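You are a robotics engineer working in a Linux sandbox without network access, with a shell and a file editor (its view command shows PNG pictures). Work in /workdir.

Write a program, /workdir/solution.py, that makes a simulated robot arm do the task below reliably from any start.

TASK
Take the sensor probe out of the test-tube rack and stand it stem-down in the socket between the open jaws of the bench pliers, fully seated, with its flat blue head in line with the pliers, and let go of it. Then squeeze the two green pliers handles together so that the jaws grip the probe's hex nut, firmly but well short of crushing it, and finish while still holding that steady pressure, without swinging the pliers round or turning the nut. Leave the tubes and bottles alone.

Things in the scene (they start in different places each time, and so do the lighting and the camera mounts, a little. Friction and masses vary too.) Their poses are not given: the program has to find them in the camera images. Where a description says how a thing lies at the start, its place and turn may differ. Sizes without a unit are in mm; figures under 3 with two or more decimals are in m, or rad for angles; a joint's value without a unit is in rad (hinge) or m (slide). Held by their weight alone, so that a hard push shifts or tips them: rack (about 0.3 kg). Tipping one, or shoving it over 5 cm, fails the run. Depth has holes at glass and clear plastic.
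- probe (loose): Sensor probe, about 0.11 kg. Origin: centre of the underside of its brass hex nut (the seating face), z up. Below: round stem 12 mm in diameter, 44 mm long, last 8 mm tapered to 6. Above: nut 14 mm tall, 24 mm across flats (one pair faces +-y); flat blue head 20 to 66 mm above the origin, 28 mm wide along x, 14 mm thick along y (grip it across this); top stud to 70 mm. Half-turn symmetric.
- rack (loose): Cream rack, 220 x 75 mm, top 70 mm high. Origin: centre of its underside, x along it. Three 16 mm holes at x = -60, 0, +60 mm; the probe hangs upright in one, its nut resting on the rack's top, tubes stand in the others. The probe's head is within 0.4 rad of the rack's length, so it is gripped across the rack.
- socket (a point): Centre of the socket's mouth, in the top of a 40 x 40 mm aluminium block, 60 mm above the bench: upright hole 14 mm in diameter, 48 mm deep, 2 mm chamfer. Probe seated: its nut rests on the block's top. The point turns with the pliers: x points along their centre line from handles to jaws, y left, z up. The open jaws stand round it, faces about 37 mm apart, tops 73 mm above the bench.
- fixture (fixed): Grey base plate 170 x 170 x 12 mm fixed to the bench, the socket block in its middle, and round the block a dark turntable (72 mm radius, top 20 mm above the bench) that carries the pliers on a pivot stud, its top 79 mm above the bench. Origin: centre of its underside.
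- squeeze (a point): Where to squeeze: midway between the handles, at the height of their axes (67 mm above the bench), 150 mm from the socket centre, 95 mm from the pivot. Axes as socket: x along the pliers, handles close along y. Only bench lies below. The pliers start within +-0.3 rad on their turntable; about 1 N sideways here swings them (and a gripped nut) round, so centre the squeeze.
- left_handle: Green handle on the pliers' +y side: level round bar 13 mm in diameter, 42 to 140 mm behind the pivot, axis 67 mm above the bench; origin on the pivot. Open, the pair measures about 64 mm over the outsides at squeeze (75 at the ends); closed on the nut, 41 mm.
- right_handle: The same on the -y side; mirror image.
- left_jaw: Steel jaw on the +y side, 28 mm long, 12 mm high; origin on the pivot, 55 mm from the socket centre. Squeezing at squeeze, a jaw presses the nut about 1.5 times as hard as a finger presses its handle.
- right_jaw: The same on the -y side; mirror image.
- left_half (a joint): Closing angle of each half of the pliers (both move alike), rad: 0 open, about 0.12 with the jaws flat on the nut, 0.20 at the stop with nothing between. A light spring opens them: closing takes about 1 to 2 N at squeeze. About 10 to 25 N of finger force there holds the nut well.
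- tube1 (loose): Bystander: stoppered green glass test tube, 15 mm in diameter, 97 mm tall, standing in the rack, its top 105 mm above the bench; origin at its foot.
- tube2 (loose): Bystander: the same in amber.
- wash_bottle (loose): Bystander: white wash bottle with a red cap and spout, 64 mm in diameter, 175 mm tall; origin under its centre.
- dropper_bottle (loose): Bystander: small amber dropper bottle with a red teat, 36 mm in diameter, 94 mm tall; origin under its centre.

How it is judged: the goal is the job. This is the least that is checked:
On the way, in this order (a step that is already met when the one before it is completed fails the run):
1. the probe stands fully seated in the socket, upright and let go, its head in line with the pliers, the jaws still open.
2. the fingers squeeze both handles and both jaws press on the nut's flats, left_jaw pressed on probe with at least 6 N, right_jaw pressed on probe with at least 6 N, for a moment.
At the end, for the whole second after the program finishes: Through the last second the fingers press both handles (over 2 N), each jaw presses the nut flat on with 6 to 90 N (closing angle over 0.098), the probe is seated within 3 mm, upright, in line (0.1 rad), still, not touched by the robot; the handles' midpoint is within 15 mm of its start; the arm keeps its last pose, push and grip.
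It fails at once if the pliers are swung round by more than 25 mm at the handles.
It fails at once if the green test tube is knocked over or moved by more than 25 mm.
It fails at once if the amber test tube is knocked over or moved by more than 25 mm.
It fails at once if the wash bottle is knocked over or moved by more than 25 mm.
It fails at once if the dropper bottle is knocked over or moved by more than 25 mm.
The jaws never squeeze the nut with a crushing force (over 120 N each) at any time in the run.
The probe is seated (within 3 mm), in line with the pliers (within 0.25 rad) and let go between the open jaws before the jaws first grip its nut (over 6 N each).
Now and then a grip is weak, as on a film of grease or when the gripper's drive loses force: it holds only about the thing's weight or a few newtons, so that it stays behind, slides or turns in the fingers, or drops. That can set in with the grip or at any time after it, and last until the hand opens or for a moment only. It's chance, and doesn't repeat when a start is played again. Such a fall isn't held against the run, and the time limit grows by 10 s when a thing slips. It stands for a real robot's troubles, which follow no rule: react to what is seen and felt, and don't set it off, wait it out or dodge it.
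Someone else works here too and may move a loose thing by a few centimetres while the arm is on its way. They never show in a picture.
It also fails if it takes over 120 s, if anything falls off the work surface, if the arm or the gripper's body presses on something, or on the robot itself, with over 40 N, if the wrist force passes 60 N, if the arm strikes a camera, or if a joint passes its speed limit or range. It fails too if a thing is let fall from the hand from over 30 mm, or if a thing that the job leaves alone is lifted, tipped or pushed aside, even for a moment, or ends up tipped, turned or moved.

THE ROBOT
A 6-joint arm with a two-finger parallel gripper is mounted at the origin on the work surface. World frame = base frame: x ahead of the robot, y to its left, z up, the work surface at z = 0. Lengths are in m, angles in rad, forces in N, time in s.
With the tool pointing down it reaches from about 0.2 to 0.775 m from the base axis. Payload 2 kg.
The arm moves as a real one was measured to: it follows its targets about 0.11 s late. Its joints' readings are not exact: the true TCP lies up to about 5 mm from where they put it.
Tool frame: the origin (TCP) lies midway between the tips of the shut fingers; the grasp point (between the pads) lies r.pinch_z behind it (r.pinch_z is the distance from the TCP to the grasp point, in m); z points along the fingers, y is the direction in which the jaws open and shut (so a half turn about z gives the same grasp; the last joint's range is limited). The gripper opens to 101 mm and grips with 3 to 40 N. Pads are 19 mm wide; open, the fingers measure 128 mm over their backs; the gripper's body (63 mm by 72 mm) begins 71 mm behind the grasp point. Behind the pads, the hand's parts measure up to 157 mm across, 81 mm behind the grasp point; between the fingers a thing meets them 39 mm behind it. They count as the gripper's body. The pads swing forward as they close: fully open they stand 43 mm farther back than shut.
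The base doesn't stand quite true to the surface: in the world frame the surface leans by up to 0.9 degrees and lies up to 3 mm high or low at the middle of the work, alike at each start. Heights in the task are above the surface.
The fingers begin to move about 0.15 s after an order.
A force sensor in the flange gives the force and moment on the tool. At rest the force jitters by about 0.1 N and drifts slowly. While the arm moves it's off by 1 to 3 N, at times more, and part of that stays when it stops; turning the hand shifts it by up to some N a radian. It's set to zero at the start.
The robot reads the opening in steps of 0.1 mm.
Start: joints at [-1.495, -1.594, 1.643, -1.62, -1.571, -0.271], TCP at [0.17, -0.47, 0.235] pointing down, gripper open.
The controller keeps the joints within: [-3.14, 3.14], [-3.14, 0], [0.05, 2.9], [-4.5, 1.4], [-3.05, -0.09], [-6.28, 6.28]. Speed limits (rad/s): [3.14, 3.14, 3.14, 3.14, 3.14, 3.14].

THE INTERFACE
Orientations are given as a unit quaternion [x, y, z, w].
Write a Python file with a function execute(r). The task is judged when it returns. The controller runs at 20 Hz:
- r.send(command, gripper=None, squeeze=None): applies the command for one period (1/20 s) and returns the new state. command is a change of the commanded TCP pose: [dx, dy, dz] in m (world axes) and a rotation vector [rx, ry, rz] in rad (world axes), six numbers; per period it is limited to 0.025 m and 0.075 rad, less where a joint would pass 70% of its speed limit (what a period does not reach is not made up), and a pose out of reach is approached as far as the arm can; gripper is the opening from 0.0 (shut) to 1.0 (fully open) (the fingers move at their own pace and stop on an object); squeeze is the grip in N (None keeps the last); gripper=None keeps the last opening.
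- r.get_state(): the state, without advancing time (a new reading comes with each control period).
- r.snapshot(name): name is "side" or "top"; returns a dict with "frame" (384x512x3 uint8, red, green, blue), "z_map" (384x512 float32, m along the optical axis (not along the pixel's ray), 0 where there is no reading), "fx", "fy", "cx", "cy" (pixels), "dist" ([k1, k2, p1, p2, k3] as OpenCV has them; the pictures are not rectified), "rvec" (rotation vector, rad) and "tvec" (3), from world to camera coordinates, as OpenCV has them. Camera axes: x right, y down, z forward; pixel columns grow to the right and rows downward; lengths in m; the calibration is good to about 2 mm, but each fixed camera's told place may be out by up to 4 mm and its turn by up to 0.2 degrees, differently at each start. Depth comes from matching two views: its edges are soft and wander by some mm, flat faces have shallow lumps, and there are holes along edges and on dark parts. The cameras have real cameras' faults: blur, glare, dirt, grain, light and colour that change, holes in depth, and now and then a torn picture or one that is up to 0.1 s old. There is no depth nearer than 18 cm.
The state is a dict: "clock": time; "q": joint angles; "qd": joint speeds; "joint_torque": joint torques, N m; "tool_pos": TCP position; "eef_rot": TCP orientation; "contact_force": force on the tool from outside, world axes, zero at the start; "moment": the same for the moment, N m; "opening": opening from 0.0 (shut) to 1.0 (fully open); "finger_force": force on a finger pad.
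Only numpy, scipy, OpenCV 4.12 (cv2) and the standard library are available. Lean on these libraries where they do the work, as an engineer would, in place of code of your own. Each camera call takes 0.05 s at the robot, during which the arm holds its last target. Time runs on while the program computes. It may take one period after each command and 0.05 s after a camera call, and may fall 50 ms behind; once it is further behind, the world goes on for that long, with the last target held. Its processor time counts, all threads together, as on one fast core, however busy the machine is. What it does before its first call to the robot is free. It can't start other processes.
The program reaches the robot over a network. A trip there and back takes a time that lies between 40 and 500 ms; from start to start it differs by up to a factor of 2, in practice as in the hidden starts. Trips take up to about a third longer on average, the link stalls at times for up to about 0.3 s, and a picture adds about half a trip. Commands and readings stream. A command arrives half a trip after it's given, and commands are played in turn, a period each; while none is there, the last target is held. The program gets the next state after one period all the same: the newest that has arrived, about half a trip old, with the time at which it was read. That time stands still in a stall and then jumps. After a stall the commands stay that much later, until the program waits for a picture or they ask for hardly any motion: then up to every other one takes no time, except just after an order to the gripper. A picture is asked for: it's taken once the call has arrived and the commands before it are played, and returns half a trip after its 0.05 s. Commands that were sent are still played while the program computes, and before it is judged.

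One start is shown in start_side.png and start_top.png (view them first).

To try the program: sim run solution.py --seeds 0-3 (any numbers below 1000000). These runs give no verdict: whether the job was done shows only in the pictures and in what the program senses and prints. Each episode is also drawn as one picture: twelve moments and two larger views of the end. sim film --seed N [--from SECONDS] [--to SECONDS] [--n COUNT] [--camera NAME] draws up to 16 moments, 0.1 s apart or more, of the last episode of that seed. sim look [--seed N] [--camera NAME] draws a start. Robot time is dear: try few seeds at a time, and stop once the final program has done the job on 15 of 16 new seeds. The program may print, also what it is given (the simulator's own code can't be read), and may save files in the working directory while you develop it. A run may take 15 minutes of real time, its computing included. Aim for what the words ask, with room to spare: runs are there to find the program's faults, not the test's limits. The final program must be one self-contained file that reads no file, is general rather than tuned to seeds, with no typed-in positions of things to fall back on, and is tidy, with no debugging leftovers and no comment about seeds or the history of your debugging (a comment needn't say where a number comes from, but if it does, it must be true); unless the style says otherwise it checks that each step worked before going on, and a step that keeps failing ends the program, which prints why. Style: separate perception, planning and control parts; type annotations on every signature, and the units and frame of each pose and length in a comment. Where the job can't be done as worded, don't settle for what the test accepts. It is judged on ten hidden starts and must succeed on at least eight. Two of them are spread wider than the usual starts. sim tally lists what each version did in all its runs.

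View /workdir/start_side.png

View /workdir/start_top.png

```bash
cd /workdir; ls -la; sim --help; sim run --help; sim film --help; sim look --help; nproc; python3 -V; python3 -c "import matplotlib"
```

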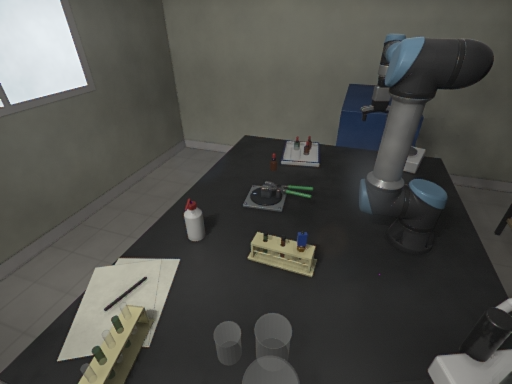

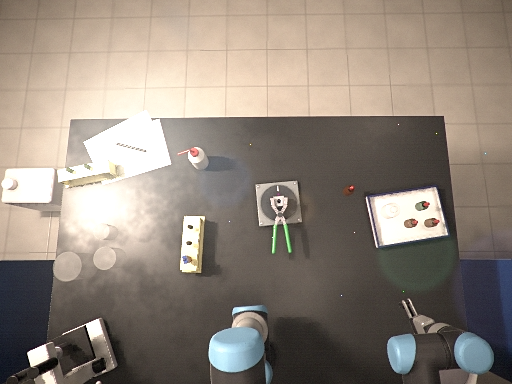

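```text
total 476
drwxr-xr-x  3 agent agent   4096 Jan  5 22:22 .
drwxr-xr-x 23 root  root    4096 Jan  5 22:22 ..
drwxr-xr-x  2 agent agent   4096 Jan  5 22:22 pics
-rw-r--r--  1 agent agent 195581 Jan  1  1970 start_side.png
-rw-r--r--  1 agent agent 276578 Jan  1  1970 start_top.png
usage: sim [-h] {run,look,film,tally} ...

positional arguments:
  {run,look,film,tally}

options:
  -h, --help            show this help message and exit
usage: sim run [-h] [--seeds SEEDS] [--film] program

positional arguments:
  program

options:
  -h, --help     show this help message and exit
  --seeds SEEDS
  --film
usage: sim film [-h] [--seed SEED] [--from START] [--to STOP] [--n N]
                [--camera CAMERA]

options:
  -h, --help       show this help message and exit
  --seed SEED
  --from START
  --to STOP
  --n N
  --camera CAMERA
usage: sim look [-h] [--seed SEED] [--camera CAMERA]

options:
  -h, --help       show this help message and exit
  --seed SEED
  --camera CAMERA
4
Python 3.13.15
Traceback (most recent call last):
  File "<string>", line 1, in <module>
    import matplotlib
ModuleNotFoundError: No module named 'matplotlib'
```

```bash
cd /workdir; mkdir -p dev data; cat > dev/grab.py <<'E'
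import numpy as np, pickle, time, os
def execute(r):
    print(r.pinch_z, [a for a in dir(r) if not a.startswith('_')])
    print(r.get_state())
    out={'top':[], 'side':[]}
    for i in range(6):
        for n in out:
            out[n].append(r.snapshot(n)); print(n, r.get_state()['clock'])
    for n in out:
        print({k:v for k,v in out[n][0].items() if k not in('frame','z_map')})
    pickle.dump(out,open('/workdir/data/g_%d.pkl'%(int(abs(out['top'][0]['tvec'][0])*1e6)),'wb'))
E
sim run dev/grab.py --seeds 0-3; ls data pics; for s in 4 5 6 7 8 9; do sim look --seed $s; done
```

```text
seed 0: ran (10.67 s)
  peaks (forces smoothed over 0.04 s; joint_speed as a share of its limit): {'wrist_N': 0.03, 'joint_speed': 0.0}
  printed:
    0.015 ['Unreachable', 'get_state', 'pinch_z', 'send', 'snapshot']
    {'clock': 0.0, 'q': array([-1.495308, -1.593912,  1.643424, -1.6203  , -1.5708  , -0.271332]), 'qd': array([ 0.00099926, -0.00097731, -0.00375191, -0.00090943, -0.00286437,
            0.00015487]), 'joint_torque': array([-6.90374053e-02, -2.12729453e+01, -2.25151713e+01, -2.46333052e+00,
           -2.22577439e-02,  2.08778652e-02]), 'tool_pos': array([ 0.16994488, -0.470216  ,  0.23498785]), 'eef_rot': array([ 8.18507538e-01, -5.74495787e-01, -4.06146355e-06, -2.05219421e-06]), 'contact_force': array([0., 0., 0.]), 'moment': array([-5.11991559e-05, -7.20388480e-04,  4.35770483e-04]), 'finger_force': 0.0, 'opening': 1.0}
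    top 0.5083
    side 1.3083
    top 2.0
    side 2.75
    top 3.5667
    side 4.3
    top 4.9917
    side 5.7833
    top 6.6917
    side 7.55
    top 8.3167
    side 9.1167
    {'fx': 345.69066666666663, 'fy': 345.25333333333333, 'cx': 259.22266666666667, 'cy': 191.72933333333333, 'dist': array([-0.0562 ,  0.06441,  0.0006 ,  0.00081, -0.02084]), 'rvec': array([ 2.11574923, -2.12770068,  0.2082843 ]), 'tvec': array([-0.0456095 ,  0.59686041,  1.25064302])}
    {'fx': 278.592, 'fy': 278.592, 'cx': 259.24399999999997, 'cy': 194.86, 'dist': array([0., 0., 0., 0., 0.]), 'rvec': array([ 0.4509859 , -2.56526549,  1.4518728 ]), 'tvec': array([0.5454881 , 0.18867144, 0.97465785])}
seed 1: ran (8.65 s)
  peaks (forces smoothed over 0.04 s; joint_speed as a share of its limit): {'wrist_N': 0.03, 'joint_speed': 0.0}
  printed:
    0.015 ['Unreachable', 'get_state', 'pinch_z', 'send', 'snapshot']
    {'clock': 0.0, 'q': array([-1.495296, -1.593888,  1.6434  , -1.620312, -1.5708  , -0.271296]), 'qd': array([-0.00122955,  0.00059385, -0.00327654,  0.00029783,  0.00333773,
            0.00296713]), 'joint_torque': array([ -0.05776013, -21.34113891, -22.48943263,  -2.45560751,
             0.03520873,   0.0485041 ]), 'tool_pos': array([ 0.16995159, -0.47022812,  0.23498929]), 'eef_rot': array([ 8.18500644e-01, -5.74505609e-01, -2.53868807e-07,  2.58491170e-06]), 'contact_force': array([0., 0., 0.]), 'moment': array([0.00834971, 0.00556615, 0.00314626]), 'finger_force': 0.0, 'opening': 1.0}
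    top 0.425
    side 0.975
    top 1.5333
    side 2.125
    top 2.8
    side 3.35
    top 3.975
    side 4.6
    top 5.2583
    side 5.8833
    top 6.575
    side 7.15
    {'fx': 345.69066666666663, 'fy': 345.25333333333333, 'cx': 259.22266666666667, 'cy': 191.72933333333333, 'dist': array([-0.0562 ,  0.06441,  0.0006 ,  0.00081, -0.02084]), 'rvec': array([ 2.09469615, -2.13731857,  0.21109614]), 'tvec': array([-0.02398484,  0.59558946,  1.27163611])}
    {'fx': 278.592, 'fy': 278.592, 'cx': 259.24399999999997, 'cy': 194.86, 'dist': array([0., 0., 0., 0., 0.]), 'rvec': array([ 0.39273822, -2.56888757,  1.42773557]), 'tvec': array([0.55426984, 0.16040822, 0.99726922])}
seed 2: ran (9.0 s)
  peaks (forces smoothed over 0.04 s; joint_speed as a share of its limit): {'wrist_N': 0.03, 'joint_speed': 0.0}
  printed:
    0.015 ['Unreachable', 'get_state', 'pinch_z', 'send', 'snapshot']
    {'clock': 0.0, 'q': array([-1.495272, -1.593888,  1.643412, -1.6203  , -1.570812, -0.271284]), 'qd': array([-0.00163148, -0.00141846,  0.00152532,  0.00159486,  0.00177601,
           -0.00221505]), 'joint_torque': array([-6.88505855e-02, -2.13869794e+01, -2.25172036e+01, -2.46436723e+00,
           -1.75389756e-02, -3.73841057e-02]), 'tool_pos': array([ 0.16995826, -0.47021613,  0.23498219]), 'eef_rot': array([ 8.18504091e-01, -5.74500698e-01, -1.25062171e-05, -2.88123606e-06]), 'contact_force': array([0., 0., 0.]), 'moment': array([-0.00012818,  0.00121303,  0.00091474]), 'finger_force': 0.0, 'opening': 1.0}
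    top 0.4083
    side 1.0667
    top 1.6833
    side 2.325
    top 3.0
    side 3.6333
    top 4.275
    side 4.7333
    top 5.5167
    side 6.25
    top 6.875
    side 7.5
    {'fx': 345.69066666666663, 'fy': 345.25333333333333, 'cx': 259.22266666666667, 'cy': 191.72933333333333, 'dist': array([-0.0562 ,  0.06441,  0.0006 ,  0.00081, -0.02084]), 'rvec': array([ 2.14826245, -2.11175532,  0.2352765 ]), 'tvec': array([-0.05773898,  0.59861163,  1.27467024])}
    {'fx': 278.592, 'fy': 278.592, 'cx': 259.24399999999997, 'cy': 194.86, 'dist': array([0., 0., 0., 0., 0.]), 'rvec': array([ 0.44574597, -2.569708  ,  1.42771899]), 'tvec': array([0.55558142, 0.1911075 , 1.00700052])}
seed 3: ran (11.87 s)
  peaks (forces smoothed over 0.04 s; joint_speed as a share of its limit): {'wrist_N': 0.03, 'joint_speed': 0.0}
  printed:
    0.015 ['Unreachable', 'get_state', 'pinch_z', 'send', 'snapshot']
    {'clock': 0.0, 'q': array([-1.495296, -1.5939  ,  1.6434  , -1.6203  , -1.570776, -0.271296]), 'qd': array([-0.00216227,  0.00163606, -0.00017154,  0.00223644, -0.00081365,
           -0.00145817]), 'joint_torque': array([-1.12376269e-01, -2.14639960e+01, -2.25289194e+01, -2.40602377e+00,
            7.00119234e-03, -7.38148733e-03]), 'tool_pos': array([ 0.1699592 , -0.47022267,  0.23499387]), 'eef_rot': array([ 8.18500644e-01, -5.74505609e-01,  9.02014806e-06, -5.03037629e-06]), 'contact_force': array([0., 0., 0.]), 'moment': array([-0.00657326,  0.00102955,  0.00501097]), 'finger_force': 0.0, 'opening': 1.0}
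    top 0.6
    side 1.4
    top 2.125
    side 3.1083
    top 4.0083
    side 4.9
    top 5.8333
    side 6.7667
    top 7.6417
    side 8.5917
    top 9.4417
    side 10.325
    {'fx': 345.69066666666663, 'fy': 345.25333333333333, 'cx': 259.22266666666667, 'cy': 191.72933333333333, 'dist': array([-0.0562 ,  0.06441,  0.0006 ,  0.00081, -0.02084]), 'rvec': array([ 2.15424102, -2.10587911,  0.17342778]), 'tvec': array([-0.03514398,  0.57843051,  1.2902048 ])}
    {'fx': 278.592, 'fy': 278.592, 'cx': 259.24399999999997, 'cy': 194.86, 'dist': array([0., 0., 0., 0., 0.]), 'rvec': array([ 0.43203321, -2.54526167,  1.48217453]), 'tvec': array([0.53137717, 0.19447176, 0.99538473])}
4 run
data:
g_23984.pkl
g_35143.pkl
g_45609.pkl
g_57738.pkl

pics:
picture: /workdir/pics/look_1.png
picture: /workdir/pics/look_2.png
picture: /workdir/pics/look_3.png
picture: /workdir/pics/look_4.png
picture: /workdir/pics/look_5.png
picture: /workdir/pics/look_6.png
```

```bash
cd /workdir; python3 -c "
import cv2,numpy as np
a=[cv2.imread(f'pics/look_{i}.png') for i in range(1,7)]
print(a[0].shape)
cv2.imwrite('data/m.png',np.vstack([np.hstack(a[i:i+2]) for i in (0,2,4)]))"
```

View /workdir/data/m.png

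```text
(384, 512, 3)
```

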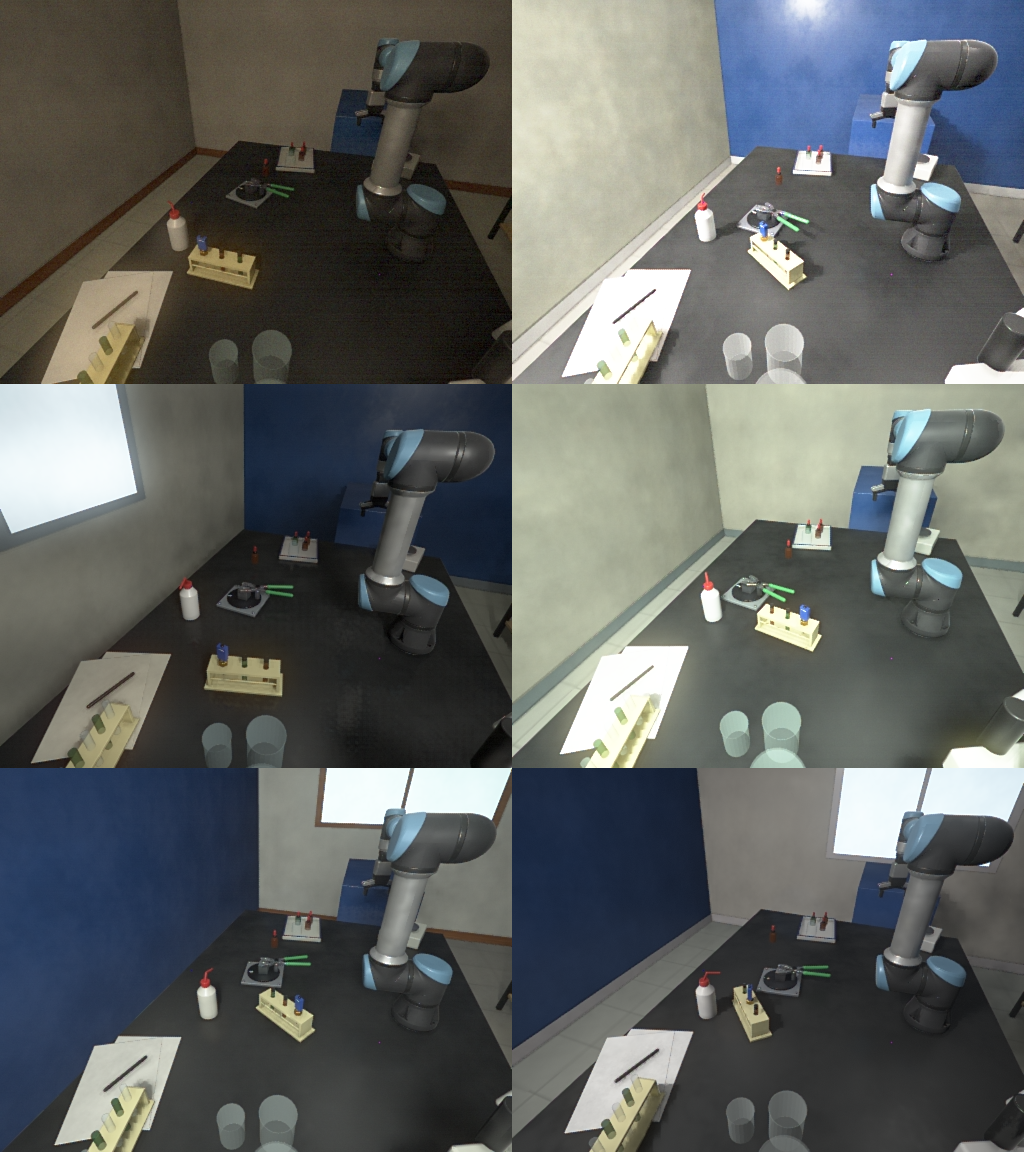

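```bash
cd /workdir; cd data; mv g_45609.pkl s0.pkl; mv g_23984.pkl s1.pkl; mv g_57738.pkl s2.pkl; mv g_35143.pkl s3.pkl; cd ..
cat > dev/v.py <<'E'
import pickle,cv2,numpy as np
def K(s): return np.array([[s['fx'],0,s['cx']],[0,s['fy'],s['cy']],[0,0,1]])
def cloud(s,z=None):
    u,v=np.meshgrid(np.arange(512.),np.arange(384.))
    n=cv2.undistortPoints(np.stack([u,v],-1).reshape(-1,1,2),K(s),s['dist']).reshape(384,512,2)
    z=s['z_map'] if z is None else z
    p=np.dstack([n*z[...,None],z]); R=cv2.Rodrigues(s['rvec'])[0]
    w=(p-s['tvec'])@R; w[z==0]=np.nan
    return w
def proj(s,p): return cv2.projectPoints(np.asarray(p,float).reshape(-1,1,3),s['rvec'],s['tvec'],K(s),s['dist'])[0].reshape(-1,2)
if __name__=='__main__':
  for cam in('top','side'):
    rows=[]
    for k in range(4):
        d=pickle.load(open(f'data/s{k}.pkl','rb')); s=d['top'][0]; w=cloud(s); f=s['frame'].astype(float)
        roi=(w[...,0]>.25)&(w[...,0]<.8)&(abs(w[...,1])<.35)
        g=roi&(f[...,1]>1.3*f[...,0])&(f[...,1]>1.2*f[...,2])&(w[...,2]>.04); b=roi&(f[...,2]>1.3*f[...,0])&(w[...,2]>.09)
        G=np.median(w[g],0)+[.07,0,0];B=np.median(w[b],0); s=d[cam][0]; w=cloud(s)
        print(G,B,-cv2.Rodrigues(s['rvec'])[0].T@s['tvec'])
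        row=[]
        for c in(G,B):
            u,v=proj(s,c)[0].astype(int); sl=np.s_[v-42:v+42,u-42:u+42]
            h=cv2.applyColorMap(np.clip(np.nan_to_num(w[...,2]+.01)/.16*255,0,255).astype('uint8'),cv2.COLORMAP_TURBO); h[np.isnan(w[...,2])]=0
            row+=[cv2.resize(x[sl],None,fx=5,fy=5,interpolation=cv2.INTER_NEAREST) for x in(s['frame'][...,::-1],h)]
        rows.append(np.hstack(row))
    cv2.imwrite(f'data/z_{cam}.png',np.vstack(rows))
E
python3 dev/v.py
```

View /workdir/data/z_top.png

View /workdir/data/z_side.png

```text
[ 0.51845421 -0.11126232  0.05020962] [0.37799493 0.31067459 0.12213691] [ 0.34624977 -0.04412401  1.34186241]
[ 0.53106416 -0.13969085  0.0529203 ] [nan nan nan] [ 0.33106744 -0.0342781   1.36439725]
numpy/_core/fromnumeric.py:3860: RuntimeWarning: Mean of empty slice.
  return _methods._mean(a, axis=axis, dtype=dtype,
numpy/_core/_methods.py:136: RuntimeWarning: invalid value encountered in divide
  ret = um.true_divide(
/workdir/dev/v.py:22: RuntimeWarning: invalid value encountered in cast
  u,v=proj(s,c)[0].astype(int); sl=np.s_[v-42:v+42,u-42:u+42]
/workdir/dev/v.py:22: RuntimeWarning: overflow encountered in scalar subtract
  u,v=proj(s,c)[0].astype(int); sl=np.s_[v-42:v+42,u-42:u+42]
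Traceback (most recent call last):
  File "/workdir/dev/v.py", line 24, in <module>
    row+=[cv2.resize(x[sl],None,fx=5,fy=5,interpolation=cv2.INTER_NEAREST) for x in(s['frame'][...,::-1],h)]
          ~~~~~~~~~~^^^^^^^^^^^^^^^^^^^^^^^^^^^^^^^^^^^^^^^^^^^^^^^^^^^^^^
cv2.error: OpenCV(4.12.0) /io/opencv/modules/imgproc/src/resize.cpp:4208: error: (-215:Assertion failed) !ssize.empty() in function 'resize'
```

```text
The path /workdir/data/z_top.png does not exist. Please provide a valid path.
```

```text
The path /workdir/data/z_side.png does not exist. Please provide a valid path.
```

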